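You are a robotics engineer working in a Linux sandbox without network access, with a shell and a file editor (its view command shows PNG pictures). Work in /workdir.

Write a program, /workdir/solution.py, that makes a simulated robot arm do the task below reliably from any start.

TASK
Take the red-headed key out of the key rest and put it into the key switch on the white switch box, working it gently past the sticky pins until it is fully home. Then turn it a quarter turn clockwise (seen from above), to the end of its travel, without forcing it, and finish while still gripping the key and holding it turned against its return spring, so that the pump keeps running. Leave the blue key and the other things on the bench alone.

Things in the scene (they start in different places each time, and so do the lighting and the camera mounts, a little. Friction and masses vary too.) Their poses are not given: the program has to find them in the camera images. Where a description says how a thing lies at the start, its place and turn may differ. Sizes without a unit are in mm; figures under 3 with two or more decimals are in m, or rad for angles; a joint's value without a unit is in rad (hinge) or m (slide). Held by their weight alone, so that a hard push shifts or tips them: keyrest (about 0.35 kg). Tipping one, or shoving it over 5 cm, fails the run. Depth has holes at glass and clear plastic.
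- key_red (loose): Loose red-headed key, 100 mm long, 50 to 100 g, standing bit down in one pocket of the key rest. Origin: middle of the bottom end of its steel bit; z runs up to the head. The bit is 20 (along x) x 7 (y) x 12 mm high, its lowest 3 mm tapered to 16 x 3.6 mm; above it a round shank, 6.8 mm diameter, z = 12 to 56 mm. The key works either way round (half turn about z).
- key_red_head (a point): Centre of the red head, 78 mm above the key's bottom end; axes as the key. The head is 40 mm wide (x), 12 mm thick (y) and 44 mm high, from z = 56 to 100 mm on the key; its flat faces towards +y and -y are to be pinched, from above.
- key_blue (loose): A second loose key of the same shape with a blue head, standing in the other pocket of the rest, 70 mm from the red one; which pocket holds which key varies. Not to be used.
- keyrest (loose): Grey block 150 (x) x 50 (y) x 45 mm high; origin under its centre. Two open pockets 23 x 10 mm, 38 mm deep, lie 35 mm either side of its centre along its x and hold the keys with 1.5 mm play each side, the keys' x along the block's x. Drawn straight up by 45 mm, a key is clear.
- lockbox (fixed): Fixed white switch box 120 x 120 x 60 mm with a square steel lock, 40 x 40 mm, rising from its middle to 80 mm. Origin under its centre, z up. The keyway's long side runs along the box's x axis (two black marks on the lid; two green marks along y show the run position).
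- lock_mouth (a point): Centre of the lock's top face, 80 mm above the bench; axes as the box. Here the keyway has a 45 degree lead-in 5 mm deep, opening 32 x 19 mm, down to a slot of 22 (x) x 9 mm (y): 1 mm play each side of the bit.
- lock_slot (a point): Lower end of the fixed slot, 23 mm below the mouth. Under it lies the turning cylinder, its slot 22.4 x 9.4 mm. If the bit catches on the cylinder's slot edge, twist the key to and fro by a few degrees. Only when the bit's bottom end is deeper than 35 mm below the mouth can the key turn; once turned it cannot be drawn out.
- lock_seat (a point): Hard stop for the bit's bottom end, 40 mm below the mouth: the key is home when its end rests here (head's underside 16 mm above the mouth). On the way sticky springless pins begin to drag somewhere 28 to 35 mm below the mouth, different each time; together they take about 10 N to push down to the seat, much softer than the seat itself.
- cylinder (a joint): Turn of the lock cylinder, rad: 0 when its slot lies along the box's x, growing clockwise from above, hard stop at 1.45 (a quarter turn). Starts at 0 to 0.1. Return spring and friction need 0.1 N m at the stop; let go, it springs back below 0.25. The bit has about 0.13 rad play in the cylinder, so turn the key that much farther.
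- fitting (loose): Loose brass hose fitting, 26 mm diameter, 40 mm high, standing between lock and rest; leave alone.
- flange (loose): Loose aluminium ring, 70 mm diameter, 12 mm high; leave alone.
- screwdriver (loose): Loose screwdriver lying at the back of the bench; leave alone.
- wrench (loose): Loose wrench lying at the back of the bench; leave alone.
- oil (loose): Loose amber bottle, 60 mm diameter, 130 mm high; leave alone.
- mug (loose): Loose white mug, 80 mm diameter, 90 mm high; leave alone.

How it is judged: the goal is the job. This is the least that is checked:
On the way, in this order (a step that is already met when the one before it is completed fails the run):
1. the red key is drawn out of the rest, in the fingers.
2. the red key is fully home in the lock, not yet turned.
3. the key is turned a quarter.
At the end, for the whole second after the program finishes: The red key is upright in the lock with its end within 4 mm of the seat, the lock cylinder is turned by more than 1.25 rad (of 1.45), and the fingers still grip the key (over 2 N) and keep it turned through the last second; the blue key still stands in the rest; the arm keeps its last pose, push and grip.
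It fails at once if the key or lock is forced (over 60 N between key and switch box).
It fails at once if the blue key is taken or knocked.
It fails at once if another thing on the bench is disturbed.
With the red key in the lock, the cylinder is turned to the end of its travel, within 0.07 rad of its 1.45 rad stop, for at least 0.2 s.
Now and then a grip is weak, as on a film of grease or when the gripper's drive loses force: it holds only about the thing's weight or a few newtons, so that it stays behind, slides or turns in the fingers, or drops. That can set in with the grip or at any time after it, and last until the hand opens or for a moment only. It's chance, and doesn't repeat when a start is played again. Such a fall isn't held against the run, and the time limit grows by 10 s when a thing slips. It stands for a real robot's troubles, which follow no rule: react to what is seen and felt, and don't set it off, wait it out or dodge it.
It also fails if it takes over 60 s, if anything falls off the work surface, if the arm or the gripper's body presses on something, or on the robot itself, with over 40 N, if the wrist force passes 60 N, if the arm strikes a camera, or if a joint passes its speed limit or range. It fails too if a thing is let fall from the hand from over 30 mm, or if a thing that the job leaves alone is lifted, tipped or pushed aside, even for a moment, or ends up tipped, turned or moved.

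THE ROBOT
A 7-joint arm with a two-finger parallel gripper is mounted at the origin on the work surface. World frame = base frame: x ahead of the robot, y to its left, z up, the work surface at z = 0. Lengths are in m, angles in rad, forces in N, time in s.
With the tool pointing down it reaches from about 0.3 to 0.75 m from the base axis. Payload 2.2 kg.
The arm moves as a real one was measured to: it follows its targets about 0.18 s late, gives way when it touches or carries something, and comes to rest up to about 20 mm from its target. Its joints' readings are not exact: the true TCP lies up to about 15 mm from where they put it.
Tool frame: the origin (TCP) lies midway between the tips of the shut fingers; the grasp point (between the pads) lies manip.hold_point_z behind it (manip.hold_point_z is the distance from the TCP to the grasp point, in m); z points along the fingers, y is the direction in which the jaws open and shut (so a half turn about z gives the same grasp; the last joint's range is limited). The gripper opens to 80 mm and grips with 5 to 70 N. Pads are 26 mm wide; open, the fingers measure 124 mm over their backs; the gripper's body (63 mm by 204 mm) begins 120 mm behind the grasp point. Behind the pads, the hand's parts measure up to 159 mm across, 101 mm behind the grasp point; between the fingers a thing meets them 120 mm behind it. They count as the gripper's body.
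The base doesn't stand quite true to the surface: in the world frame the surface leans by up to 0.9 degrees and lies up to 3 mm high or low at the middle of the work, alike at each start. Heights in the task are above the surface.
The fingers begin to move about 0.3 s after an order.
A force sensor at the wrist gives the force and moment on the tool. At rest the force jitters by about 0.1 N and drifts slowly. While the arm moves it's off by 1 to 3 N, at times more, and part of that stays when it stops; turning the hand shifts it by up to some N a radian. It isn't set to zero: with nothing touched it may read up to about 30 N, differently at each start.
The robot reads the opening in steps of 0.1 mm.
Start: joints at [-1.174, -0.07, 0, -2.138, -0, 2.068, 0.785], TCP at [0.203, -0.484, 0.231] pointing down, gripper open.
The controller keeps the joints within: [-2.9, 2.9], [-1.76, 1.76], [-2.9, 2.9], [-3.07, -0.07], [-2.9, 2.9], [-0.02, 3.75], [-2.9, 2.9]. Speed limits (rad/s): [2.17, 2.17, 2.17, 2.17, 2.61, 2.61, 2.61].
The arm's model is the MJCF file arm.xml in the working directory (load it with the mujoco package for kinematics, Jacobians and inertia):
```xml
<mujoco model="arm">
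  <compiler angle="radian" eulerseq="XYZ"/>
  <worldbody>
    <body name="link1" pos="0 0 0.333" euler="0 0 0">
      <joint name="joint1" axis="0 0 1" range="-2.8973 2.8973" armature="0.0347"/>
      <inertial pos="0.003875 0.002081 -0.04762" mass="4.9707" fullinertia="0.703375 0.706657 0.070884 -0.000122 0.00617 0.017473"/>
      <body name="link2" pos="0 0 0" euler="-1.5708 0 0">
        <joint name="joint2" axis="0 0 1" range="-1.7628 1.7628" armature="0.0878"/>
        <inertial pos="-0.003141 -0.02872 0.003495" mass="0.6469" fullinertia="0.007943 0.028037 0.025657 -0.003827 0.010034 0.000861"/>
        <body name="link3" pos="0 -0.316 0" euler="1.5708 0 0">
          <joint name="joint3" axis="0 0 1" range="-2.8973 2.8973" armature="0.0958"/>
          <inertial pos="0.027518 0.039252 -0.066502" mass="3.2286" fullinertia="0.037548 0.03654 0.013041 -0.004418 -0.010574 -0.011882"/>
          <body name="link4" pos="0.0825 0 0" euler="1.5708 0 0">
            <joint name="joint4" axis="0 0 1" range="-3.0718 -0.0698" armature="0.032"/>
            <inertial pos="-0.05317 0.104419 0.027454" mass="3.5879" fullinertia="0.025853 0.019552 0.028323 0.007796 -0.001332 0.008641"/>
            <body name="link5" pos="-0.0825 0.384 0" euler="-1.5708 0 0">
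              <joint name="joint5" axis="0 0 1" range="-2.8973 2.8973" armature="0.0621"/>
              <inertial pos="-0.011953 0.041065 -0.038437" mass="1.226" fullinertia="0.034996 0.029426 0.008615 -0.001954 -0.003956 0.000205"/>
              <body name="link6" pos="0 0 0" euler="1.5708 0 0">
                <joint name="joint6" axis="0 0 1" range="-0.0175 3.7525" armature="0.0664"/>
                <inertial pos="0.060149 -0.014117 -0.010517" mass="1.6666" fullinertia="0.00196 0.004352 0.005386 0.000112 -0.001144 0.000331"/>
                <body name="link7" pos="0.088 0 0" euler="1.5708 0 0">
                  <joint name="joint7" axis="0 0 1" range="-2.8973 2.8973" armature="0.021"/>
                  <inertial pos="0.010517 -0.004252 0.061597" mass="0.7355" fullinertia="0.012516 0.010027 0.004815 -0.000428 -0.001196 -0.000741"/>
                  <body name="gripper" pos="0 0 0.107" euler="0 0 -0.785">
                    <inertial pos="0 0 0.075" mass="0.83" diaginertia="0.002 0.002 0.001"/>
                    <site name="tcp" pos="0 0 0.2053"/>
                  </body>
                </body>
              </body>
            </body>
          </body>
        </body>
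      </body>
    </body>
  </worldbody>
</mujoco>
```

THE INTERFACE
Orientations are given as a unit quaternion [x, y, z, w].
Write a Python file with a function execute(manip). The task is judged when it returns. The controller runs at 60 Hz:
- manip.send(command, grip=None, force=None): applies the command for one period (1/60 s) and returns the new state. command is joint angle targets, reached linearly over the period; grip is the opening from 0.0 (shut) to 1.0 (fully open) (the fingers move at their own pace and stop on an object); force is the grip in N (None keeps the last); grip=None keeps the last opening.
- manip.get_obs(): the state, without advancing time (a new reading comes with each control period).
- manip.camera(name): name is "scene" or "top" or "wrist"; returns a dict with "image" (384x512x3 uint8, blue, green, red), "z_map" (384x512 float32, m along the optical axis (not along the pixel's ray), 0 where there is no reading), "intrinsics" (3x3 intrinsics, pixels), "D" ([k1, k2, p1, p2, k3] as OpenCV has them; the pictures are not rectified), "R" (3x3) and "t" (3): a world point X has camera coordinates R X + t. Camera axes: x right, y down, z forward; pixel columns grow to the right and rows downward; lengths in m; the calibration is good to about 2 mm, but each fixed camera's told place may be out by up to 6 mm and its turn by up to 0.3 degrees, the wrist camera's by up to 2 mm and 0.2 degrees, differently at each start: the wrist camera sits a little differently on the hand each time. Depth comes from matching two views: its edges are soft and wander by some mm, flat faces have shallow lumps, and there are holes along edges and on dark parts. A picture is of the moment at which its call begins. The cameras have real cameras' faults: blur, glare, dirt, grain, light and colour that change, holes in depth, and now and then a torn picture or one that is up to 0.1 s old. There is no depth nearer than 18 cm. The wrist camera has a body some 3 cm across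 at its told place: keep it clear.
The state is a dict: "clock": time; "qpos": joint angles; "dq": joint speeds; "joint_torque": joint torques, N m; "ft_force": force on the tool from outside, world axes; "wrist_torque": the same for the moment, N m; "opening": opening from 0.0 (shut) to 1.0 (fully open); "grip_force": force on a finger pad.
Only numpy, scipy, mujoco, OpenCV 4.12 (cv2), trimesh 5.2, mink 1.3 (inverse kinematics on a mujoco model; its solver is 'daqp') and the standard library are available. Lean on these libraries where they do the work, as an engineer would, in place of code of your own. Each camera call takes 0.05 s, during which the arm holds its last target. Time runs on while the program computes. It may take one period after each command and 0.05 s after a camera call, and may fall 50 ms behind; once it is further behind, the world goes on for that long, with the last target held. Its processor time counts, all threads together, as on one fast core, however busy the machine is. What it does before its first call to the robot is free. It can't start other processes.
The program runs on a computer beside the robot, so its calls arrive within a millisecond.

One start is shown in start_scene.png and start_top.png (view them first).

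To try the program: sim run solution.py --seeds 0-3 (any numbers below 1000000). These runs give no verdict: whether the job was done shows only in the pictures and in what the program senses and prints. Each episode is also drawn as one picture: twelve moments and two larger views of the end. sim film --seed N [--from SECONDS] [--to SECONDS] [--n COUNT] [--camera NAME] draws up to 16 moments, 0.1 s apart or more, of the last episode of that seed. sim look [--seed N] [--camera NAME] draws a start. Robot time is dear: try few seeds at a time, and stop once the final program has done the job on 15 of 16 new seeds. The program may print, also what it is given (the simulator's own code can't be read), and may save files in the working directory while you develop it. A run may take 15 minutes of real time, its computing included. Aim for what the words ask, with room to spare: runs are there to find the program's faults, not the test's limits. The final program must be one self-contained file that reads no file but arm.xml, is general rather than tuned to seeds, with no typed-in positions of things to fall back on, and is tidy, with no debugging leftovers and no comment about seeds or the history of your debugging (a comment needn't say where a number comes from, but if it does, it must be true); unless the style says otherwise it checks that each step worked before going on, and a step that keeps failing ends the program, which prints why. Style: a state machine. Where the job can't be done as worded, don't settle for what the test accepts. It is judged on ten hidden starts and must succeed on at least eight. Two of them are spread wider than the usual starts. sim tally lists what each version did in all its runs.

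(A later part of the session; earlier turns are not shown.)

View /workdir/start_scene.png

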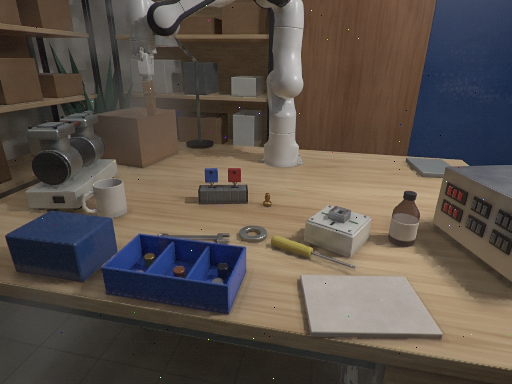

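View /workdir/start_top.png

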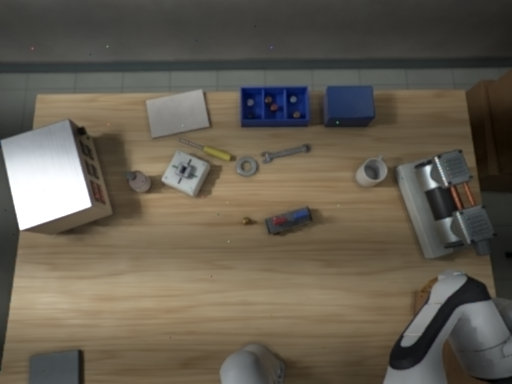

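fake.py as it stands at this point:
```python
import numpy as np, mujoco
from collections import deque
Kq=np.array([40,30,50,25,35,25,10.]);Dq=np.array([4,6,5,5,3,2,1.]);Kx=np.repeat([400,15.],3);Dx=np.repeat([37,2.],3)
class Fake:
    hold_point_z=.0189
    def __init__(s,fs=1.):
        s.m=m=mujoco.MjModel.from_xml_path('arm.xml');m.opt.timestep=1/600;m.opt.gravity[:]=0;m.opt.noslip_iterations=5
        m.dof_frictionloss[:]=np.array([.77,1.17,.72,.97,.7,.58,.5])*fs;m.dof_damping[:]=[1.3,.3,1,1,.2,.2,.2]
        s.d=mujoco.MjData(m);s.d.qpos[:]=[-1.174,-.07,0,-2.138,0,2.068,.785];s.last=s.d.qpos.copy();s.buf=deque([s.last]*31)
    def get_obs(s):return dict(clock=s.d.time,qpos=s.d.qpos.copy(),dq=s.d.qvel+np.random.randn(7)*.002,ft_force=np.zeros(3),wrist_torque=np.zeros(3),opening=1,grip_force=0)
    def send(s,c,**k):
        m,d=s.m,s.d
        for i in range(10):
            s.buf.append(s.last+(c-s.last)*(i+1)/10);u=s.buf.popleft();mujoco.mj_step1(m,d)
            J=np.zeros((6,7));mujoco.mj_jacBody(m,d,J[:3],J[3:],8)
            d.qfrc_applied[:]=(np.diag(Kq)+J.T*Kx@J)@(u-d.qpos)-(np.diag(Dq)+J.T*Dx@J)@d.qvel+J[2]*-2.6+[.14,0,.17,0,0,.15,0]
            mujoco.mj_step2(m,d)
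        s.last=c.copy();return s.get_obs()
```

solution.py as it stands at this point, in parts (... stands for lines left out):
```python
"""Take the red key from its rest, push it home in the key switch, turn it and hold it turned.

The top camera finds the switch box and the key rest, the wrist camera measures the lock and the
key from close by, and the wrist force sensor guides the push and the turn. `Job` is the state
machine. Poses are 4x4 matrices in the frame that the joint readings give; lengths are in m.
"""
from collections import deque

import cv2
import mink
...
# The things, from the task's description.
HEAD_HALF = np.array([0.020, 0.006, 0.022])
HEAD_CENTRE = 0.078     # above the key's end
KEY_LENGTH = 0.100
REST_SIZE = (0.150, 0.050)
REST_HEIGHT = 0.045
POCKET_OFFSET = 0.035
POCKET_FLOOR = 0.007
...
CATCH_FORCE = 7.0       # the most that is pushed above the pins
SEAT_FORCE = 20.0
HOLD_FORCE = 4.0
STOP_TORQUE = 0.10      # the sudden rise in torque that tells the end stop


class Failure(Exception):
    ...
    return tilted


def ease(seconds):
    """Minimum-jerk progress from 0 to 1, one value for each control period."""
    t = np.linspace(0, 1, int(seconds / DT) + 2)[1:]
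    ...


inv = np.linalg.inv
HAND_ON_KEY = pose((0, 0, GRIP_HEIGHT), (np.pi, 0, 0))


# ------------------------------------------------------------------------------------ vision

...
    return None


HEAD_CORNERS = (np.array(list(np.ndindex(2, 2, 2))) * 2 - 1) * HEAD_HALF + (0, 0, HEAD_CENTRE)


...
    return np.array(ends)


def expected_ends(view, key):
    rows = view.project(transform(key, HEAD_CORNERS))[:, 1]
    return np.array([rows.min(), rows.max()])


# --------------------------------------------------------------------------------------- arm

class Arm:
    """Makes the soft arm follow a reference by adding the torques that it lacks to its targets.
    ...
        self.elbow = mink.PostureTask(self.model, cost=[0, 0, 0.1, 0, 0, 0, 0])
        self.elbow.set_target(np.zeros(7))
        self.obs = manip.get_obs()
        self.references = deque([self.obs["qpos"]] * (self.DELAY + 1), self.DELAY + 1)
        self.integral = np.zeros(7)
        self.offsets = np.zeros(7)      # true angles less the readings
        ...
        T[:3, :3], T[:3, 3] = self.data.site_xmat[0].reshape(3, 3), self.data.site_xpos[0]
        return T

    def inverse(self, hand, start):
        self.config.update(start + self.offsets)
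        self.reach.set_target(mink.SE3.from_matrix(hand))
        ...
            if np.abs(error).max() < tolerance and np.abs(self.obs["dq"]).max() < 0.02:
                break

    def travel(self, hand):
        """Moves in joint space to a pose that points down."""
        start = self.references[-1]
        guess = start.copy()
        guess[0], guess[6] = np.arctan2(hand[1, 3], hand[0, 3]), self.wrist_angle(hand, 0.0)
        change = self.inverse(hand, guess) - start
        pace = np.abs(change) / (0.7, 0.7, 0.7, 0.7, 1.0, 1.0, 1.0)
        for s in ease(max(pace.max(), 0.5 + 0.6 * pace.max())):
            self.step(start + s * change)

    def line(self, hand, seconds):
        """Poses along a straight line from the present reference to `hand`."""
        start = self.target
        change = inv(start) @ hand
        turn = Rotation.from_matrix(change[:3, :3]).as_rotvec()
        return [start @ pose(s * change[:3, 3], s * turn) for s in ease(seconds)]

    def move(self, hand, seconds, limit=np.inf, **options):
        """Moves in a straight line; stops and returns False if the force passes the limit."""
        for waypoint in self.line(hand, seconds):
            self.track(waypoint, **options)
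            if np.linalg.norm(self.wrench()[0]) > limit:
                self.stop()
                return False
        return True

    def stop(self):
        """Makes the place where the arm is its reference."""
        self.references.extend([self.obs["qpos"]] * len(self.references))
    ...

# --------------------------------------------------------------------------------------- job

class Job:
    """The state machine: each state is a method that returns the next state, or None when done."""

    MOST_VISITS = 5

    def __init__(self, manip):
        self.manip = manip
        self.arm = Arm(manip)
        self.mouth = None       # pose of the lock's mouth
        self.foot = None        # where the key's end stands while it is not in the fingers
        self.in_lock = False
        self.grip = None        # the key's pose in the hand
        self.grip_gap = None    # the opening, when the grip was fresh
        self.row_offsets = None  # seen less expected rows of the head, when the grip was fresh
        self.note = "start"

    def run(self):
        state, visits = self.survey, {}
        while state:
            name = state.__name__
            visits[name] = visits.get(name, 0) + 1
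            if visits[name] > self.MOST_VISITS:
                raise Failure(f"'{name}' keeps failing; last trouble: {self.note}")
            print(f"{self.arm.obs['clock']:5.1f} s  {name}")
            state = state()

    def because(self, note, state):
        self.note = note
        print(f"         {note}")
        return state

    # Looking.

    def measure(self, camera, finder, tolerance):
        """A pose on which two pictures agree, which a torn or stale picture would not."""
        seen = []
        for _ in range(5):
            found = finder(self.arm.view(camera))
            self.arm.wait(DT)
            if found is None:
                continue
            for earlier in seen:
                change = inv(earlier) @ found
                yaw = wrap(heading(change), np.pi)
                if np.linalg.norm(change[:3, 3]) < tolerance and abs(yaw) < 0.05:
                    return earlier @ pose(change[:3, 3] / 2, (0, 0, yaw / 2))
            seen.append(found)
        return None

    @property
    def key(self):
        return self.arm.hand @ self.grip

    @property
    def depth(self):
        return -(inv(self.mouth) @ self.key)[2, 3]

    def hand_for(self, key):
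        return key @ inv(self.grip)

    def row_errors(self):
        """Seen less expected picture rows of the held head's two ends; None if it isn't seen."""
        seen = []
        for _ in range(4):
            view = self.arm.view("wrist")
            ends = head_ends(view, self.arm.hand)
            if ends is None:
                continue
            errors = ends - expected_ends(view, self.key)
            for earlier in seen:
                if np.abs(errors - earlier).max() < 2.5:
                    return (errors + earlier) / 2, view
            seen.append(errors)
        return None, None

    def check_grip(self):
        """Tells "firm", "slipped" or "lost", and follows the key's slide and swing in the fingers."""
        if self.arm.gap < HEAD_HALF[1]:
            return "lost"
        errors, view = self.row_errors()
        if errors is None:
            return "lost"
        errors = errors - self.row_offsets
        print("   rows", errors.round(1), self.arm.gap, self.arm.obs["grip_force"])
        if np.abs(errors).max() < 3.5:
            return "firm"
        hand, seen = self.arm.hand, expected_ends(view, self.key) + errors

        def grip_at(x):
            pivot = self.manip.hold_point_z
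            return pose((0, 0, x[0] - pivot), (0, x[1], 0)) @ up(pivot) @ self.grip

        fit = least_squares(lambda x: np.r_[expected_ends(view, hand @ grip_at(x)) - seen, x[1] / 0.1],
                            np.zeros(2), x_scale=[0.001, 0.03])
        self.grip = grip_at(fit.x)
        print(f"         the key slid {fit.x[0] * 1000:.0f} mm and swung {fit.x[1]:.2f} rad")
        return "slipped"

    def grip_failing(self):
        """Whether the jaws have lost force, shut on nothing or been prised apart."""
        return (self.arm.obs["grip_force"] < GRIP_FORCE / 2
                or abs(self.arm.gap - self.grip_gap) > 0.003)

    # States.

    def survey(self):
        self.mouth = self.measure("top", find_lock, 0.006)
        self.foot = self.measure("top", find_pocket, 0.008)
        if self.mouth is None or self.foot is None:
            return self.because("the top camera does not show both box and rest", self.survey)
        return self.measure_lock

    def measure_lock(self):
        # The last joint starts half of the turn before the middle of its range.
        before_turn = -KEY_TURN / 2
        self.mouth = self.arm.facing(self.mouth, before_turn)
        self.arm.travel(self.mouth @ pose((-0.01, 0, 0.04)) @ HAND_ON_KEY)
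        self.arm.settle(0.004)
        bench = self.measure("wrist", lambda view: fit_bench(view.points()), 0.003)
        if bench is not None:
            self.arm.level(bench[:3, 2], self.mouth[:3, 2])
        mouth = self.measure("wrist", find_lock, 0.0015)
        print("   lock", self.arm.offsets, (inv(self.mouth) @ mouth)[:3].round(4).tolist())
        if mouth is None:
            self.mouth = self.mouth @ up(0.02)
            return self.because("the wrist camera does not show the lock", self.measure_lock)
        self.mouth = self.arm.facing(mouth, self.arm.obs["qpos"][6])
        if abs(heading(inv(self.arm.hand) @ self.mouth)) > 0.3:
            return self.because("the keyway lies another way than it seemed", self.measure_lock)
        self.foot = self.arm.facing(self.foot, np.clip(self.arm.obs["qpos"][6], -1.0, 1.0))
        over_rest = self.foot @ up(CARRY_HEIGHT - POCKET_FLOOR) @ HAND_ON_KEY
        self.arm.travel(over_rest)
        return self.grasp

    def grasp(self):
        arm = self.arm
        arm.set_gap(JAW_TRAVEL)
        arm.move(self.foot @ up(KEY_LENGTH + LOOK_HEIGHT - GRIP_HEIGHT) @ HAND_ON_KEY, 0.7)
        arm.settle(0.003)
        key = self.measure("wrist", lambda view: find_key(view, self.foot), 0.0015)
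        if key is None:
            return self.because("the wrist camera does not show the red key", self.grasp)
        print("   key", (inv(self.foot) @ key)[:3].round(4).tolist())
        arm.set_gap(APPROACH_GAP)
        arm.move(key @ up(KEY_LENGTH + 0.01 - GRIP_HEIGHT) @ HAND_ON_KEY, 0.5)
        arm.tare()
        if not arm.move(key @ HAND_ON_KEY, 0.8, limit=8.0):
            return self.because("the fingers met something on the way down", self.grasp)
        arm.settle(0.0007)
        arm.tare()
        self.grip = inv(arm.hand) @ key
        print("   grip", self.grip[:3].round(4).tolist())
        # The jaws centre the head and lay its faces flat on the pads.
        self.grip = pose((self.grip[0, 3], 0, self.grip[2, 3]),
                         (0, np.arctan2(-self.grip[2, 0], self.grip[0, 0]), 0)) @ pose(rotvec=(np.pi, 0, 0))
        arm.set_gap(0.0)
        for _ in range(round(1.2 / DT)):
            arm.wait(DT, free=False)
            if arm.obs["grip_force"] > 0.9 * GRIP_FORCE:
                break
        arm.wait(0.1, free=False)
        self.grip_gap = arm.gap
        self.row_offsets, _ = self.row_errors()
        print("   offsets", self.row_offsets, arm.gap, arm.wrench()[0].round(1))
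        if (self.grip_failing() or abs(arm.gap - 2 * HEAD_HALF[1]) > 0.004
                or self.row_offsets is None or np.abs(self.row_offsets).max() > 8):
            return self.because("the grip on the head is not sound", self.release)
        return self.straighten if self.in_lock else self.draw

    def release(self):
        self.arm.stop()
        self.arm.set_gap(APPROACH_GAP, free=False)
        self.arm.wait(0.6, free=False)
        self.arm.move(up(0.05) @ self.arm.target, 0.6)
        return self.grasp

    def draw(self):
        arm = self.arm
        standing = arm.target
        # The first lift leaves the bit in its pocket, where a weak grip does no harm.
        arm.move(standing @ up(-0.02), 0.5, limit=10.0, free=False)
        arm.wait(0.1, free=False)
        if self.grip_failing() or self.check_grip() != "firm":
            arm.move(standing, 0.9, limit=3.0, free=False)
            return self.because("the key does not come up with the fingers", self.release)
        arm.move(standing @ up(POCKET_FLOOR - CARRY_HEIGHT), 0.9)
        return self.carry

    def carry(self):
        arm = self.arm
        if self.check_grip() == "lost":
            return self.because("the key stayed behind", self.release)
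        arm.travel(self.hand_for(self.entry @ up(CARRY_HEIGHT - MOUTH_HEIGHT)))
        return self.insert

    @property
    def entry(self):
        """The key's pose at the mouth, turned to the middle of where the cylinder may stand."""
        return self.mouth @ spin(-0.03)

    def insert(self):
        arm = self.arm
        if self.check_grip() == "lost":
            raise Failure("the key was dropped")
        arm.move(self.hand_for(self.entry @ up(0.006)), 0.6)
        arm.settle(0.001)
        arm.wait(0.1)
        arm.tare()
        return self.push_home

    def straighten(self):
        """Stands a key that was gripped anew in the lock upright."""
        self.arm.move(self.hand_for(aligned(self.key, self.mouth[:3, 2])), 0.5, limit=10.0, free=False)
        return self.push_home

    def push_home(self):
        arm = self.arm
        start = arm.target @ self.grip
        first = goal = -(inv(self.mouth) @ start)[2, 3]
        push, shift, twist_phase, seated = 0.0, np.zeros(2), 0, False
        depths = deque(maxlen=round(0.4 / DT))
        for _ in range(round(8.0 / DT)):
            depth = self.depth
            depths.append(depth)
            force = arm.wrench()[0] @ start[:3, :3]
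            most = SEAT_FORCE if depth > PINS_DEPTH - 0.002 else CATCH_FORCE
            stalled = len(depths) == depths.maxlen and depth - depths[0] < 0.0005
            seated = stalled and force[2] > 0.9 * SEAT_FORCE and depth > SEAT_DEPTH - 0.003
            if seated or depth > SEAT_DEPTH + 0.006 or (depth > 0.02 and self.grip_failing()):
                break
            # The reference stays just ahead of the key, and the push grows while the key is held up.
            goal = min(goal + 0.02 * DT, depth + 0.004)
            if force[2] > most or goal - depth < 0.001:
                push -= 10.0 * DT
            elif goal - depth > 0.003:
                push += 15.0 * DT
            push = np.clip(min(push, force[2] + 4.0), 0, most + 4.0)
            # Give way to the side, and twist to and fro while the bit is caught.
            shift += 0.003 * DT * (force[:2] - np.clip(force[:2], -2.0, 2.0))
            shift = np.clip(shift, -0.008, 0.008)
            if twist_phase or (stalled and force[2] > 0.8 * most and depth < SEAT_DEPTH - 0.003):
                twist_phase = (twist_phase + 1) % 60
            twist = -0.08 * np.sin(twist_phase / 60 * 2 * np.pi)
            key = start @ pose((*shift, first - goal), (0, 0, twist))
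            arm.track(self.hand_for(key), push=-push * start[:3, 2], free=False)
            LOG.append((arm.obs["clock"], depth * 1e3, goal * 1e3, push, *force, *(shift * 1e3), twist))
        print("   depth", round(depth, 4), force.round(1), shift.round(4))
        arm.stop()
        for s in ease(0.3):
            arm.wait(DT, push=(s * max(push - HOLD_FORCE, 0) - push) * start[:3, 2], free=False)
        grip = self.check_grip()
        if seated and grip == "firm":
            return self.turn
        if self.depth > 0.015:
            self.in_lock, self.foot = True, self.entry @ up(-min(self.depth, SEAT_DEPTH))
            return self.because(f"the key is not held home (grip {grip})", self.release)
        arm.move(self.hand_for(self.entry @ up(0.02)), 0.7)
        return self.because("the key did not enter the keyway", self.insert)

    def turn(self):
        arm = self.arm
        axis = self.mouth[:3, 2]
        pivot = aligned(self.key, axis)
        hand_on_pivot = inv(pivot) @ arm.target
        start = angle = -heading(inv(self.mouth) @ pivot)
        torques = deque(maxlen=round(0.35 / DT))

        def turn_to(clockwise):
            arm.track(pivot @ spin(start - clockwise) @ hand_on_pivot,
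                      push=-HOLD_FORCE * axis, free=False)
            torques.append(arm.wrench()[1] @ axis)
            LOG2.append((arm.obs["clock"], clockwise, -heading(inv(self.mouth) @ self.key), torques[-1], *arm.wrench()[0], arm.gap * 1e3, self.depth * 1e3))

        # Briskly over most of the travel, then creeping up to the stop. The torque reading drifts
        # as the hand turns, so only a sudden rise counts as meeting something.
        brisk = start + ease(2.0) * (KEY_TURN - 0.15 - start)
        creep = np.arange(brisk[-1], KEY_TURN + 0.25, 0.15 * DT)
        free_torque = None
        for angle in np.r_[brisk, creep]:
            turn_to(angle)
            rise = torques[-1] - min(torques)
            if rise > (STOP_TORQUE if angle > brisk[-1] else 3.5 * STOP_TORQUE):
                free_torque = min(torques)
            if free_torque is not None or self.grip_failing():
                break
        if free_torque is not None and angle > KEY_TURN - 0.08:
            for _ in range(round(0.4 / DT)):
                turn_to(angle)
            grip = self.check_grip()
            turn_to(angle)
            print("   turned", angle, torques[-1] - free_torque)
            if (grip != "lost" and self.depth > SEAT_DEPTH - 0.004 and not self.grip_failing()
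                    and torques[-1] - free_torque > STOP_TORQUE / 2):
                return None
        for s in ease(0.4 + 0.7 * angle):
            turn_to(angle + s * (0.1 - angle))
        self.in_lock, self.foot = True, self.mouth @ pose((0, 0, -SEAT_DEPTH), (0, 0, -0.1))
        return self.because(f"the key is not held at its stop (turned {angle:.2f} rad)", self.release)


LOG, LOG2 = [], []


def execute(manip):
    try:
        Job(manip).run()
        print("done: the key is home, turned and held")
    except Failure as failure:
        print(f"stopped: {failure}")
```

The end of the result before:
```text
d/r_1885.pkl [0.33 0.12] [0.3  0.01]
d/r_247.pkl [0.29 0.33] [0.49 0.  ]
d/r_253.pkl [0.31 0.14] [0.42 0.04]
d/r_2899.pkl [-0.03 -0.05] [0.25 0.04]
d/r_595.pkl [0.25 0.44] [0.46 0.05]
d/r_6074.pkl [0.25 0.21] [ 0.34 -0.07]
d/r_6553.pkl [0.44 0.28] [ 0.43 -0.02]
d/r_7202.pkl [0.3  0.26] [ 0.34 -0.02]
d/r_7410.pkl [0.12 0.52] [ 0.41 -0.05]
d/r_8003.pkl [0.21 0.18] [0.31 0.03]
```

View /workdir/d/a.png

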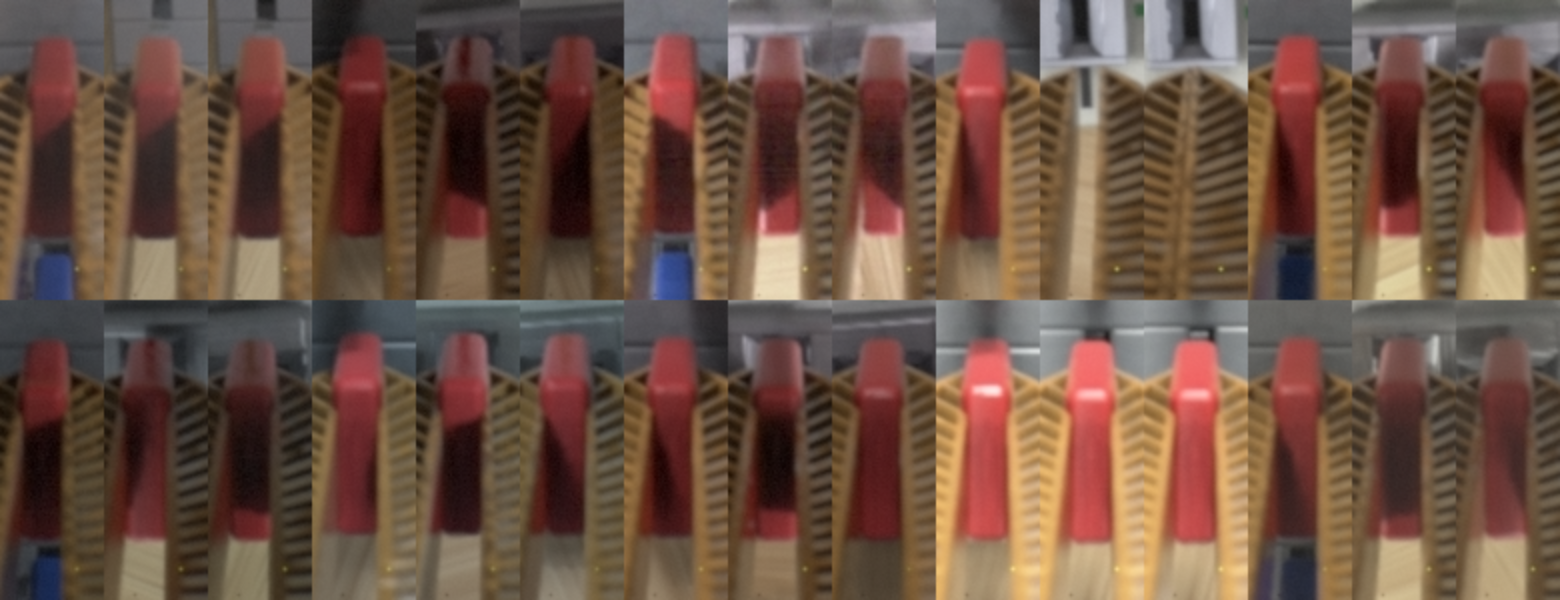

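```bash
cd /workdir; cp solution.py d/v1.py; python - <<'E'
s=open('solution.py').read()
def R(a,b):
    global s
    assert s.count(a)==1,(s.count(a),a)
    s=s.replace(a,b)
def between(a,b,new):
    global s
    i=s.index(a);j=s.index(b,i) if b else len(s);s=s[:i]+new+s[j:]
between('"""Take the red','from collections','''"""Take the red key from its rest, push it home in the key switch, turn it and hold it turned.

The top camera finds the switch box and the key rest, the wrist camera measures the lock and the
key from close by, and the wrist force sensor guides the push and the turn. `Job` is the state
machine. Poses are 4x4 matrices in the arm's base frame; lengths are in m, angles in rad.
"""
''')
R("from collections import deque\n","from collections import Counter, deque\nfrom itertools import product\n")
R('''STOP_TORQUE = 0.10      # the sudden rise in torque that tells the end stop
''','''STOP_TORQUE = 0.10      # the sudden rise in wrist torque that tells the end stop
JAM_TORQUE = 1.05       # in the last joint, which needs about 0.7 to turn a key that isn't jammed

# How a fallen key is picked up, by the narrow sides of its head.
SIDE_GAP = 0.056
MOST_TILT = 0.8         # of the hand from straight down
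TRAVEL_HEIGHT = 0.21    # of the fingertips
''')
R('''def ease(seconds):''','''def tilt(hand):
    """Angle between the fingers and straight down."""
    return np.arccos(np.clip(-hand[2, 2], -1, 1))


def above(hand):
    """The hand pointing straight down at travel height over the same place."""
    return up(TRAVEL_HEIGHT - hand[2, 3]) @ aligned(hand, (0, 0, -1))


def ease(seconds):''')
R('''HAND_ON_KEY = pose((0, 0, GRIP_HEIGHT), (np.pi, 0, 0))
''','''HAND_ON_KEY = pose((0, 0, GRIP_HEIGHT), (np.pi, 0, 0))
HEAD_CORNERS = np.array(list(product((-1, 1), repeat=3))) * HEAD_HALF + (0, 0, HEAD_CENTRE)
''')
between("HEAD_CORNERS = (np.array(list(np.ndindex","def expected_ends",'''def red_patches(view, threshold, least_area):
    """Mask and middle world point of each red patch, the largest first."""
    labels = ndimage.label(view.redness()[0] > threshold)[0]
    areas = np.bincount(labels.ravel())
    for label in np.argsort(-areas[1:]) + 1:
        if areas[label] < least_area:
            return
        points = view.points(labels == label)
        if len(points) > least_area / 2:
            yield labels == label, np.median(points, 0)


def head_patch(view, near):
    """Outline pixels and surface points of the red head near a world point, or None."""
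    for mask, middle in red_patches(view, 0.2, 120):
        if np.linalg.norm(middle - near) < 0.045:
            contours = cv2.findContours(mask.astype(np.uint8), cv2.RETR_EXTERNAL,
                                        cv2.CHAIN_APPROX_NONE)[0]
            outline = max(contours, key=len)[::2, 0].astype(float)
            points = view.points(ndimage.binary_erosion(mask, iterations=3))
            return (outline, points[::len(points) // 100 + 1]) if len(points) >= 20 else None
    return None


def fit_head(view, patch, axes, lean):
    """Key pose that fits the head's patch, and the misfit. `lean` is the likely tilt from `axes`."""
    outline, points = patch
    head = np.eye(4)
    head[:3, :3] = axes
    head[:3, 3] = np.median(points, 0) - (0, 0, HEAD_HALF[np.argmax(np.abs(axes[2]))])

    def key_at(x):
        return head @ pose(x[:3], x[3:]) @ up(-HEAD_CENTRE)

    def residuals(x):
        key = key_at(x)
        corners = view.project(transform(key, HEAD_CORNERS))
        hull = corners[cv2.convexHull(corners.astype(np.float32), returnPoints=False)[:, 0]]
        edges = np.roll(hull, -1, 0) - hull
        normals = np.c_[edges[:, 1], -edges[:, 0]] / np.linalg.norm(edges, axis=1)[:, None]
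        off_outline = (outline @ normals.T - (hull * normals).sum(1)).max(1)
        return np.r_[off_outline, off_head(key, points) / 0.001, 3 * x[3:5] / lean]

    fit = least_squares(residuals, np.zeros(6), loss="soft_l1", x_scale=[0.001] * 3 + [0.03] * 3,
                        ftol=1e-3, max_nfev=25)
    return key_at(fit.x), np.abs(fit.fun).mean()


def off_head(key, points):
    """How far the points lie outside the key's head."""
    return (np.abs(transform(inv(key), points) - (0, 0, HEAD_CENTRE)) - HEAD_HALF).max(1)


def find_standing_key(view, foot):
    """Pose of the red key standing in a hole with its end about at `foot`, or None."""
    patch = head_patch(view, (foot @ up(KEY_LENGTH))[:3, 3])
    bench = fit_bench(view.points())
    if patch is None or bench is None:
        return None
    key, misfit = fit_head(view, patch, aligned(foot, bench[:3, 2])[:3, :3], 0.02)
    return key if misfit < 2.0 else None


def shank_misfit(view, key):
    """From 0 to 1: how badly the depth map agrees with where the key's shank would be."""
    shank = transform(key, np.outer(np.linspace(0.004, 0.05, 24), (0, 0, 1)))
    cols, rows = view.project(shank).T
    seen = ndimage.map_coordinates(view.depth, (rows, cols), order=0)
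    expected = transform(view.from_world, shank)[:, 2] - SHANK_RADIUS
    return np.where(seen > 0, np.minimum(np.abs(seen - expected) / 0.007, 1), 0.6).mean()


def find_fallen_key(view, near):
    """Pose of the red key lying or leaning anyhow with its head near a world point, or None."""
    patch = head_patch(view, near)
    if patch is None:
        return None
    points = patch[1] - patch[1].mean(0)
    plane = np.linalg.svd(points, full_matrices=False)[2]
    yaw = np.radians(cv2.minAreaRect((points @ plane[:2].T).astype(np.float32))[2])
    side = np.array([np.cos(yaw), np.sin(yaw)]) @ plane[:2]
    sides = (side, np.cross(plane[2], side), plane[2])
    keys = []
    for x, z in ((0, 1), (1, 0), (2, 0), (2, 1), (0, 2), (1, 2)):
        axes = np.c_[sides[x], np.cross(sides[z], sides[x]), sides[z]]
        key, misfit = fit_head(view, patch, axes, 1.0)
        for way in (key, key @ pose((0, 0, 2 * HEAD_CENTRE), (np.pi, 0, 0))):
            keys.append((misfit + 3 * shank_misfit(view, way), way))
    misfit, key = min(keys, key=lambda item: item[0])
    return key if misfit < 4.0 else None


def head_ends(view, hand):
    """First and last picture row of the red head between the fingers, or None."""
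    column, tip_row = view.project(hand[:3, 3]).round().astype(int)
    share, levels = (np.median(red[:, column - 4:column + 5], 1) for red in view.redness())
    rows = np.flatnonzero(ndimage.binary_opening(share > 0.11, np.ones(5)))
    rows = rows[rows > tip_row - 70]
    if len(rows) < 20:
        return None
    ends, slope = [], np.gradient(levels)
    for end, sign in ((rows[0], 1), (rows[-1], -1)):
        around = np.clip(np.arange(end - 6, end + 7), 0, len(slope) - 1)
        ends.append(np.average(around, weights=np.maximum(sign * slope[around], 1e-3) ** 2))
    return np.array(ends)


''')
R("KEY_LENGTH = 0.100\n","KEY_LENGTH = 0.100\nSHANK_RADIUS = 0.0034\n")
R('''# --------------------------------------------------------------------------------------- arm
''','''# ------------------------------------------------------------------------ grips on a fallen key

def side_grip(slant, reach, flip):
    """The hand's pose on the key, pinching the head's narrow sides.

    The fingers slant from the key's axis towards a flat face, and reach past the head's centre.
    """
    return (up(HEAD_CENTRE) @ pose(rotvec=(np.pi + slant, 0, 0)) @ up(reach)
            @ spin(flip * np.pi / 2))


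def pad_area(hand_on_key):
    """Area of a narrow side of the head that a pad covers."""
    side = grid(pose((0, 0, HEAD_CENTRE), (0, np.pi / 2, 0)),
                np.linspace(-1, 1, 22) * HEAD_HALF[2], np.linspace(-1, 1, 12) * HEAD_HALF[1])
    x, _, z = transform(inv(hand_on_key), side.reshape(-1, 3)).T
    return np.mean((np.abs(x) < 0.013) & (z < 0)) * 4 * HEAD_HALF[1] * HEAD_HALF[2]


def is_clear(hand, bench, obstacles):
    """Whether the open hand stays off the bench and has no obstacle point in it."""
    tips = np.array(list(product((-0.013, 0.013), (-SIDE_GAP / 2, SIDE_GAP / 2), (0,))))
    if transform(inv(bench) @ hand, tips)[:, 2].min() < 0.002:
        return False
    x, y, z = transform(inv(hand), obstacles).T
    fingers = (z < 0.002) & (np.abs(x) < 0.017) & (np.abs(y) < SIDE_GAP / 2 + 0.008 - 0.25 * z)
    body = (z < -0.11) & (x > -0.05) & (x < 0.10) & (np.abs(y) < 0.115)
    return np.count_nonzero((fingers | body) & (z > -0.35)) < 4


def things_seen(view, bench):
    """World points of whatever stands on the bench."""
    points = view.points((view.depth > 0.21) & (np.indices(view.depth.shape).sum(0) % 2 == 0))
    height = transform(inv(bench), points)[:, 2]
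    return points[(height > 0.009) & (height < 0.3) & (np.hypot(*points[:, :2].T) < 0.9)]


# --------------------------------------------------------------------------------------- arm
''')
between("    def inverse(self","    def level",'''    def solve(self, hand, start):
        """Joint readings that put the hand at the pose, or None."""
        self.config.update(start + self.offsets)
        self.reach.set_target(mink.SE3.from_matrix(hand))
        for _ in range(40):
            change = mink.solve_ik(self.config, [self.reach, self.elbow], 1.0, "daqp", 1e-6)
            size = np.abs(change).max()
            self.config.integrate_inplace(change, min(1.0, 0.3 / max(size, 1e-9)))
            if size < 2e-3:
                break
        q = self.config.q - self.offsets
        return q if np.abs(self.forward(q) - hand)[:3].max() < 0.005 else None

    def inverse(self, hand, start):
        q = self.solve(hand, start)
        if q is None:
            raise Failure(f"the hand cannot reach {hand[:3, 3].round(3)}")
        return q

    def guess(self, hand):
        """Rough joint angles for a hand that points down."""
        q = self.home.copy()
        q[0], q[6] = np.arctan2(hand[1, 3], hand[0, 3]), np.clip(self.wrist_angle(hand, 0), -2.8, 2.8)
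        return q

    def can_reach(self, hand):
        """Whether the hand gets there from above, clear of joint limits and a straight wrist."""
        q, (low, high) = self.guess(above(hand)), self.model.jnt_range.T
        for waypoint in (above(hand), up(TRAVEL_HEIGHT - hand[2, 3]) @ hand, hand):
            q = self.solve(waypoint, q)
            if q is None or min(q - low) < 0.15 or min(high - q) < 0.15 or q[5] > 2.85 or q[3] > -0.8:
                return False
        return True

''')
R('''        self.references = deque([self.obs["qpos"]] *''','''        self.home = self.obs["qpos"]
        self.references = deque([self.home] *''')
between("    def travel(self","    def stop(self",'''    def travel(self, hand):
        """Moves in joint space between poses that point down."""
        start = self.references[-1]
        change = self.inverse(hand, self.guess(hand)) - start
        seconds = (np.abs(change) / (0.7, 0.7, 0.7, 0.7, 1.0, 1.0, 1.0)).max()
        for s in ease(max(seconds, 0.5 + 0.6 * seconds)):
            self.step(start + s * change)

    def move(self, hand, seconds, limit=np.inf, **options):
        """Moves in a straight line; stops and returns False if the force passes the limit."""
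        start = self.target
        change = inv(start) @ hand
        turn = Rotation.from_matrix(change[:3, :3]).as_rotvec()
        for s in ease(max(seconds, 2.0 * np.linalg.norm(turn), 7.0 * np.linalg.norm(change[:3, 3]))):
            self.track(start @ pose(s * change[:3, 3], s * turn), **options)
            if np.linalg.norm(self.wrench()[0]) > limit:
                self.stop()
                return False
        return True

    def go_over(self, hand):
        """Rises, travels pointing down, and comes down to a pose that may be tilted."""
        self.move(above(self.target), 0.3)
        self.travel(above(hand))
        self.move(hand, 0.5)

''')
between("class Job:",None,'''class Job:
    """The state machine: each state is a method that returns the next state, or None when done."""

    MOST_VISITS = 7

    def __init__(self, manip):
        self.arm = Arm(manip)
        self.pad_centre = manip.hold_point_z
        self.mouth = None           # the lock's mouth, facing as the hand does to turn the key
        self.entry = None           # the key's pose at the mouth on its way in
        self.pocket = None          # the floor of the red key's pocket
        self.in_lock = False        # whether the key, when let go, stands in the lock or the pocket
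        self.foot = None            # about where its end then stands
        self.grip = None            # the key's pose in the hand
        self.grip_gap = None        # the opening when the grip was fresh
        self.row_offsets = None     # seen less expected rows of the head when the grip was fresh
        self.fallen = None          # about where the head of a fallen key is
        self.bench = None
        self.obstacles = None
        self.trouble = None

    def run(self):
        state, visits = self.survey, Counter()
        while state:
            name = state.__name__
            visits[name] += 1
            if visits[name] > self.MOST_VISITS:
                raise Failure(f"'{name}' keeps failing: {self.trouble}")
            print(f"{self.arm.obs['clock']:5.1f} s  {name}")
            state = state()

    def because(self, trouble, state):
        self.trouble = trouble
        print(f"         {trouble}")
        return state

    # What is seen and felt.

    def measure(self, camera, finder, tolerance):
        """A pose on which two pictures agree, which a torn or stale picture would not."""
        seen = []
        for _ in range(5):
            found = finder(self.arm.view(camera))
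            self.arm.wait(DT)
            if found is None:
                continue
            for earlier in seen:
                change = inv(earlier) @ found
                yaw = wrap(heading(change), np.pi)
                if np.linalg.norm(change[:3, 3]) < tolerance and abs(yaw) < 0.05:
                    return earlier @ pose(change[:3, 3] / 2, (0, 0, yaw / 2))
            seen.append(found)
        return None

    @property
    def key(self):
        return self.arm.hand @ self.grip

    @property
    def depth(self):
        return -(inv(self.mouth) @ self.key)[2, 3]

    @property
    def held_by_sides(self):
        return self.grip_gap > 2 * HEAD_HALF[1] + 0.01

    def hand_for(self, key):
        return key @ inv(self.grip)

    def key_lost(self):
        return self.arm.gap < 0.7 * self.grip_gap

    def grip_failing(self):
        """Whether the jaws have lost force, shut on nothing or been prised apart."""
        return (self.arm.obs["grip_force"] < GRIP_FORCE / 2
                or abs(self.arm.gap - self.grip_gap) > 0.003)

    def row_errors(self):
        """Seen less expected picture rows of the held head's ends (None if unsure), and the view."""
        seen = []
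        for _ in range(4):
            view = self.arm.view("wrist")
            ends = head_ends(view, self.arm.hand)
            if ends is None:
                continue
            errors = ends - expected_ends(view, self.key)
            for earlier in seen:
                if np.abs(errors - earlier).max() < 2.5:
                    return (errors + earlier) / 2, view
            seen.append(errors)
        return None, view

    def follow_slip(self):
        """Whether the key is seen to have slid or swung in the fingers; if so, notes its new pose."""
        if self.row_offsets is None or self.key_lost():
            return False
        errors, view = self.row_errors()
        if errors is None or np.abs(errors - self.row_offsets).max() < 3.5:
            return False
        hand, seen = self.arm.hand, expected_ends(view, self.key) + errors - self.row_offsets

        def grip_at(x):
            slide, swing = x
            return pose((0, 0, slide - self.pad_centre), (0, swing, 0)) @ up(self.pad_centre) @ self.grip

        fit = least_squares(lambda x: np.r_[expected_ends(view, hand @ grip_at(x)) - seen, x[1] / 0.05],
                            np.zeros(2), x_scale=[0.001, 0.03])
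        if np.abs(fit.fun).max() > 4.0:     # no likely slip looks like this; glare or shadow does
            return False
        self.grip = grip_at(fit.x)
        print(f"         the key slid {fit.x[0] * 1000:.0f} mm and swung {fit.x[1]:.2f} rad")
        return True

    def close_on(self, key, hand_on_key, width):
        """Shuts the jaws on the key and notes how it is held; tells whether the grip is sound."""
        arm = self.arm
        # The jaws centre the head and lay it flat on the pads; the rest of any error stays.
        error = inv(arm.hand) @ key @ hand_on_key
        swing = np.arctan2(error[0, 2], error[2, 2])
        self.grip = pose(error[:3, 3] * (1, 0, 1), (0, swing, 0)) @ inv(hand_on_key)
        arm.set_gap(0.0, free=False)
        for _ in range(round(1.2 / DT)):
            arm.wait(DT, free=False)
            if arm.obs["grip_force"] > 0.9 * GRIP_FORCE:
                break
        arm.wait(0.1, free=False)
        self.grip_gap = arm.gap
        if abs(arm.gap - width) > 0.004:
            self.grip_gap = width
            return False
        self.row_offsets = None if self.held_by_sides else self.row_errors()[0]
        return not self.grip_failing()

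    def let_go(self):
        arm = self.arm
        arm.stop()
        arm.set_gap(SIDE_GAP if self.held_by_sides else APPROACH_GAP, free=False)
        arm.wait(0.6, free=False)
        arm.move(arm.target @ up(-0.05), 0.6)

    # States: the job itself.

    def survey(self):
        self.mouth = self.measure("top", find_lock, 0.006)
        self.pocket = self.measure("top", find_pocket, 0.008)
        if self.mouth is None or self.pocket is None:
            return self.because("the top camera does not show both box and rest", self.survey)
        return self.measure_lock

    def measure_lock(self):
        arm = self.arm
        # The last joint starts half of the turn before the middle of its range.
        self.mouth = arm.facing(self.mouth, -KEY_TURN / 2)
        arm.travel(self.mouth @ pose((-0.01, 0, 0.04)) @ HAND_ON_KEY)
        arm.settle(0.004)
        bench = self.measure("wrist", lambda view: fit_bench(view.points()), 0.003)
        if bench is not None:
            arm.level(bench[:3, 2], self.pocket[:3, 2])
        mouth = self.measure("wrist", find_lock, 0.0015)
        if bench is None or mouth is None:
            self.mouth = self.mouth @ up(0.02)
            return self.because("the wrist camera does not show the lock", self.measure_lock)
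        self.mouth = arm.facing(mouth, arm.obs["qpos"][6])
        if abs(heading(inv(arm.hand) @ self.mouth)) > 0.3:
            return self.because("the keyway lies another way than it seemed", self.measure_lock)
        self.foot = self.pocket = arm.facing(self.pocket, np.clip(arm.obs["qpos"][6], -1.0, 1.0))
        arm.travel(self.pocket @ up(CARRY_HEIGHT - POCKET_FLOOR) @ HAND_ON_KEY)
        return self.grasp

    def grasp(self):
        """Pinches the flat faces of the key that stands in the pocket or in the lock."""
        arm = self.arm
        arm.set_gap(JAW_TRAVEL)
        look = self.foot @ up(KEY_LENGTH + LOOK_HEIGHT - GRIP_HEIGHT) @ HAND_ON_KEY
        if np.abs(look - arm.target)[:2].max() > 0.15:
            arm.go_over(look)
        else:
            arm.move(look, 0.7)
        arm.settle(0.003)
        key = self.measure("wrist", lambda view: find_standing_key(view, self.foot), 0.003)
        if key is None:
            return self.because("the red key does not stand where it should", self.search)
        arm.set_gap(APPROACH_GAP)
        arm.move(key @ up(KEY_LENGTH + 0.01 - GRIP_HEIGHT) @ HAND_ON_KEY, 0.5)
        arm.tare()
        if not arm.move(key @ HAND_ON_KEY, 0.8, limit=8.0):
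            return self.because("the fingers met something on the way down", self.grasp)
        arm.settle(0.001, 0.6)
        arm.tare()
        if not self.close_on(key, HAND_ON_KEY, 2 * HEAD_HALF[1]):
            return self.because("the grip on the head is not sound", self.release)
        return self.straighten if self.in_lock else self.draw

    def release(self):
        self.let_go()
        return self.grasp

    def draw(self):
        arm = self.arm
        standing = arm.target
        # The grip is checked while the bit is still in its pocket, where the key cannot fall.
        came_up = arm.move(standing @ up(-0.02), 0.5, limit=10.0, free=False)
        arm.wait(0.1, free=False)
        if self.key_lost():
            return self.because("the key stayed behind", self.release)
        if not came_up or self.follow_slip() or self.grip_failing():
            arm.move(standing, 0.9, limit=3.0, free=False)
            return self.because("the grip does not hold the key firmly", self.release)
        arm.move(standing @ up(POCKET_FLOOR - CARRY_HEIGHT), 0.9)
        if self.follow_slip():
            arm.move(self.hand_for(self.pocket @ up(CARRY_HEIGHT - POCKET_FLOOR)), 0.4)
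        if self.key_lost():
            return self.because("the key fell out of the fingers", self.search)
        return self.carry

    def carry(self):
        self.entry = self.mouth @ spin(-0.03)   # the cylinder may stand a little clockwise
        self.arm.travel(self.hand_for(self.entry @ up(CARRY_HEIGHT - MOUTH_HEIGHT)))
        return self.aim

    def aim(self):
        arm = self.arm
        self.follow_slip()
        if not self.key_lost():
            arm.move(self.hand_for(self.entry @ up(0.008)), 0.6)
            arm.settle(0.0015, 0.5)
            arm.wait(0.1)
            arm.tare()
        if self.key_lost():
            return self.because("the key fell out of the fingers", self.search)
        return self.push_home

    def straighten(self):
        """Stands a key that was gripped anew in the lock upright."""
        upright = self.hand_for(aligned(self.key, self.mouth[:3, 2]))
        self.arm.move(upright, 0.5, limit=10.0, free=False)
        return self.push_home

    def push_home(self):
        arm = self.arm
        start = arm.target @ self.grip
        first = goal = -(inv(self.mouth) @ start)[2, 3]
        push, shift, twist_phase, seated = 0.0, np.zeros(2), 0, False
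        depths = deque(maxlen=round(0.4 / DT))
        for _ in range(round(7.0 / DT)):
            depth = self.depth
            depths.append(depth)
            force = arm.wrench()[0] @ start[:3, :3]
            most = SEAT_FORCE if depth > PINS_DEPTH - 0.002 else CATCH_FORCE
            stalled = len(depths) == depths.maxlen and depth - depths[0] < 0.0005
            seated = stalled and force[2] > 0.9 * SEAT_FORCE and depth > SEAT_DEPTH - 0.003
            if (seated or depth > SEAT_DEPTH + 0.007 or self.key_lost()
                    or (depth > 0.022 and self.grip_failing())):
                break
            # The reference stays just ahead of the key; the push grows while the key is held up.
            goal = min(goal + 0.02 * DT, depth + 0.004)
            if force[2] > most or goal - depth < 0.001:
                push -= 10.0 * DT
            elif goal - depth > 0.003:
                push += 15.0 * DT
            push = np.clip(min(push, force[2] + 4.0), 0, most + 4.0)
            # Give way to the side, and twist to and fro while the bit is caught.
            shift += 0.003 * DT * (force[:2] - np.clip(force[:2], -2.0, 2.0))
            shift = np.clip(shift, -0.008, 0.008)
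            if twist_phase or (stalled and force[2] > 0.8 * most and depth < SEAT_DEPTH - 0.003):
                twist_phase = (twist_phase + 1) % 60
            twist = -0.08 * np.sin(2 * np.pi * twist_phase / 60)
            key = start @ pose((*shift, first - goal), (0, 0, twist))
            arm.track(self.hand_for(key), push=-push * start[:3, 2], free=False)
        arm.stop()
        for s in ease(0.3):
            arm.wait(DT, push=(s * max(push - HOLD_FORCE, 0) - push) * start[:3, 2], free=False)

        slipped = self.follow_slip()
        if seated and not (slipped or self.grip_failing() or self.held_by_sides):
            print(f"         seated {depth * 1000:.1f} mm deep under {force[2]:.0f} N")
            return self.turn
        self.in_lock, self.foot = True, self.mouth @ up(-np.clip(self.depth, PINS_DEPTH, SEAT_DEPTH))
        if self.key_lost() or self.depth > 0.015:
            return self.because("the key is in the lock but must be gripped anew", self.release)
        arm.move(self.hand_for(self.entry @ up(0.02)), 0.7)
        return self.because("the key did not enter the keyway", self.aim)

    def turn(self):
        arm = self.arm
        axis = self.mouth[:3, 2]
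        pivot = aligned(self.key, axis)
        hand_on_pivot = inv(pivot) @ arm.target
        start = -heading(inv(self.mouth) @ pivot)
        torques, efforts = deque(maxlen=round(0.35 / DT)), deque([0.0], maxlen=5)

        def turn_to(clockwise):
            arm.track(pivot @ spin(start - clockwise) @ hand_on_pivot,
                      push=-HOLD_FORCE * axis, free=False)
            torques.append(arm.wrench()[1] @ axis)
            efforts.append(arm.obs["joint_torque"][6])

        # Briskly over most of the travel, then creeping up to the stop. The wrist torque drifts
        # as the hand turns, so only a sudden rise while creeping counts as the stop.
        brisk = start + ease(2.0) * (KEY_TURN - 0.15 - start)
        creep = np.arange(brisk[-1], KEY_TURN + 0.25, 0.15 * DT)
        free_torque = None
        for angle in np.r_[brisk, creep]:
            turn_to(angle)
            if angle > KEY_TURN - 0.06 and torques[-1] - min(torques) > STOP_TORQUE:
                free_torque = min(torques)
            if free_torque is not None or np.mean(efforts) > JAM_TORQUE or self.grip_failing():
                break
        if free_torque is not None:
            for _ in range(round(0.5 / DT)):
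                turn_to(angle)
            pressing = torques[-1] - free_torque
            if pressing > STOP_TORQUE / 2 and not self.grip_failing():
                print(f"         turned {angle:.2f} rad, {pressing:.2f} N m against the stop")
                return None
        for s in ease(0.4 + 0.7 * abs(angle)):
            turn_to(angle + s * (0.1 - angle))
        self.in_lock, self.foot = True, self.mouth @ pose((0, 0, -SEAT_DEPTH), (0, 0, -0.1))
        return self.because(f"the key is not held at its stop (turned {angle:.2f} rad)", self.release)

    # States: getting a fallen key back.

    def search(self):
        """Moves out of the top camera's sight and looks for the key near the way it was carried."""
        arm = self.arm
        arm.set_gap(JAW_TRAVEL)
        arm.move(above(arm.target), 0.4)
        arm.travel(arm.forward(arm.home))
        view = arm.view("top")
        self.bench = fit_bench(view.points())
        way = np.linspace(self.pocket[:2, 3], self.mouth[:2, 3], 20)
        heads = [(np.linalg.norm(way - middle[:2], axis=1).min(), middle)
                 for _, middle in red_patches(view, 0.12, 16)]
        distance, self.fallen = min(heads, key=lambda item: item[0], default=(np.inf, None))
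        if self.bench is None or distance > 0.2:
            return self.because("the red key is nowhere to be seen", self.search)
        self.obstacles = things_seen(view, self.bench)
        for self.in_lock, self.foot in ((False, self.pocket), (True, self.mouth @ up(-PINS_DEPTH))):
            if np.linalg.norm((self.foot @ up(KEY_LENGTH))[:3, 3] - self.fallen) < 0.03:
                return self.grasp
        return self.pick_up

    def pick_up(self):
        """Pinches the fallen key's head by its sides, if possible so that it can be stood up."""
        arm = self.arm
        arm.set_gap(JAW_TRAVEL)
        over = pose(self.fallen, (0, 0, np.arctan2(self.fallen[1], self.fallen[0])))
        arm.go_over(over @ pose((-0.05, 0, 0.16 - self.fallen[2]), (np.pi, 0, 0)))
        arm.settle(0.004)
        key = self.measure("wrist", lambda view: find_fallen_key(view, self.fallen), 0.005)
        view = arm.view("wrist")
        bench = fit_bench(view.points())
        if key is None or bench is None:
            return self.because("the wrist camera does not show the fallen key", self.search)
        # Close to the key the wrist camera tells the obstacles, farther off the top camera.
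        head = (key @ up(HEAD_CENTRE))[:3, 3]
        near = things_seen(view, bench)
        near = near[np.linalg.norm(near - head, axis=1) < 0.12]
        on_shank = np.hypot(*transform(inv(key), near)[:, :2].T) < 0.012
        self.bench, self.obstacles = bench, np.r_[
            near[(off_head(key, near) > 0.005) & ~on_shank],
            self.obstacles[np.linalg.norm(self.obstacles - head, axis=1) > 0.10]]
        hand_on_key = self.choose_side_grip(key)
        if hand_on_key is None:
            raise Failure("the fallen key lies where the fingers cannot get at it")

        hand = key @ hand_on_key
        arm.set_gap(SIDE_GAP)
        arm.go_over(hand @ up(-0.06))
        arm.wait(0.2)
        arm.tare()
        reached = arm.move(hand, 1.2, limit=6.0)
        arm.settle(0.001, 0.6)
        if not (reached and self.close_on(key, hand_on_key, 2 * HEAD_HALF[0])):
            self.grip_gap = 2 * HEAD_HALF[0]
            self.let_go()
            self.fallen = head
            return self.because("the fingers did not get hold of the fallen key", self.pick_up)
        arm.move(up(0.02) @ arm.target, 0.5, free=False)
        if self.grip_failing():
            arm.move(hand, 0.7, limit=4.0, free=False)
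            self.let_go()
            self.fallen = head
            return self.because("the grip does not hold the fallen key firmly", self.pick_up)
        arm.move(up(0.12 - head[2]) @ arm.target, 0.6)
        return self.stand_in_lock if self.entry_for(hand_on_key) is not None else self.lay_down

    def choose_side_grip(self, key):
        """The side grip that covers most of the head, among those that can stand it up if any."""
        grips = []
        for slant, flip in product(np.radians(np.arange(-135, 136, 15)), (-1, 1)):
            if tilt(key @ side_grip(slant, 0, flip)) > MOST_TILT + 0.08:
                continue
            for reach in np.arange(0.016, -0.016, -0.001):
                grip = side_grip(slant, reach, flip)
                if is_clear(key @ grip, self.bench, self.obstacles):
                    if pad_area(grip) > 60e-6 and self.arm.can_reach(key @ grip):
                        grips.append((self.entry_for(grip) is not None, pad_area(grip), grip))
                    break
        return max(grips, key=lambda item: item[:2])[2] if grips else None

    def entry_for(self, hand_on_key):
        """A pose at the mouth from which a key so held can be pushed in, or None."""
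        for entry in (self.mouth @ spin(-0.03), self.mouth @ spin(np.pi - 0.03)):
            hand = entry @ up(-SEAT_DEPTH) @ hand_on_key
            if (tilt(hand) < MOST_TILT + 0.08 and is_clear(hand, self.bench, self.obstacles)
                    and self.arm.can_reach(hand)):
                return entry
        return None

    def lay_down(self):
        """Lays the key flat on the nearest free spot where a slanting grip can reach it."""
        arm = self.arm
        face_up = np.sign(-self.grip[2, 1]) or 1.0
        lying = pose((0, 0, HEAD_HALF[1]), (face_up * np.pi / 2, 0, 0)) @ up(-HEAD_CENTRE)
        slanting = [side_grip(-face_up * np.pi / 4, -0.008, flip) for flip in (-1, 1)]
        slanting = [grip for grip in slanting if self.entry_for(grip) is not None]
        spots = [self.bench @ spin(bearing) @ pose((radius, 0, 0), (0, 0, way)) @ lying
                 for radius, bearing, way in product(np.arange(0.34, 0.61, 0.03),
                                                     np.arange(-0.8, 0.81, 0.1), (0, np.pi))]
        here = arm.target[:3, 3]
        for key in sorted(spots, key=lambda spot: np.linalg.norm(spot[:3, 3] - here)):
            middle = (key @ up(KEY_LENGTH / 2))[:2, 3]
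            if np.count_nonzero(np.linalg.norm(self.obstacles[:, :2] - middle, axis=1) < 0.08) > 8:
                continue
            hand = self.hand_for(key)
            if arm.can_reach(hand) and any(
                    is_clear(up(0.002) @ key @ grip, self.bench, self.obstacles)
                    and arm.can_reach(key @ grip) for grip in slanting):
                break
        else:
            raise Failure("there is no free spot where the key could be gripped anew")
        arm.go_over(up(0.02) @ hand)
        if self.key_lost():
            return self.because("the key fell out of the fingers", self.search)
        arm.wait(0.2)
        arm.tare()
        arm.move(up(-0.01) @ hand, 1.5, limit=4.0)
        self.fallen = (self.key @ up(HEAD_CENTRE))[:3, 3]
        self.let_go()
        return self.pick_up

    def stand_in_lock(self):
        self.entry = self.entry_for(inv(self.grip))
        if self.entry is None:
            return self.lay_down
        self.arm.go_over(self.hand_for(self.entry @ up(0.03)))
        return self.aim


def execute(manip):
    try:
        Job(manip).run()
        print("done: the key is home, turned and held")
    except Failure as failure:
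        print(f"stopped: {failure}")
''')
R("        return self.stand_in_lock if self.entry_for(hand_on_key) is not None else self.lay_down","        return self.stand_in_lock")
R("    def stand_in_lock(self):\n",'    def stand_in_lock(self):\n        """Tilts the hand over the lock so that the key, held by its sides, hangs upright."""\n')
open('solution.py','w').write(s)
E
cat > t2.py <<'E'
from solution import *
import pickle,time
from fake import Fake
np.set_printoptions(precision=3,suppress=True)
print(side_grip(np.pi/4,0,1))
for tag in (2899,1885):
    log,pics,_,_=pickle.load(open('d/r_%d.pkl'%tag,'rb'))
    for n,p,o in pics[-2:]:
        v=View(n,p,np.eye(4))
        for m,mid in red_patches(v,.2,120):
            t0=time.time();k=find_fallen_key(v,mid);print(mid,k,time.time()-t0)
            if k is not None:
                im=p['image'].copy()
                for u in v.project(transform(k,np.r_[HEAD_CORNERS,[[0,0,0],[0,0,.03]]])): cv2.circle(im,tuple(u.round().astype(int).tolist()),2,(0,255,0),-1)
                cv2.imwrite('d/f%d.png'%tag,im)
E
python t2.py
```

```text
[[ 0.    -1.     0.     0.   ]
 [-0.707 -0.     0.707  0.   ]
 [-0.707 -0.    -0.707  0.078]
 [ 0.     0.     0.     1.   ]]
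[ 0.567 -0.138  0.115] [[-0.989 -0.094 -0.115  0.576]
 [ 0.117 -0.969 -0.217 -0.116]
 [-0.091 -0.228  0.97   0.018]
 [ 0.     0.     0.     1.   ]] 0.0740652084350586
[ 0.567 -0.13   0.109] [[-0.941 -0.338 -0.019  0.565]
 [-0.337  0.94  -0.05  -0.124]
 [ 0.035 -0.04  -0.999  0.167]
 [ 0.     0.     0.     1.   ]] 0.0966188907623291
[ 0.442 -0.063  0.208] [[ 0.101  0.903 -0.418  0.473]
 [-0.035  0.424  0.905 -0.138]
 [ 0.994 -0.076  0.074  0.185]
 [ 0.     0.     0.     1.   ]] 0.09649467468261719
[ 0.442 -0.063  0.207] [[-0.024  0.945 -0.327  0.474]
 [ 0.175  0.326  0.929 -0.157]
 [ 0.984 -0.035 -0.173  0.223]
 [ 0.     0.     0.     1.   ]] 0.12208843231201172
```

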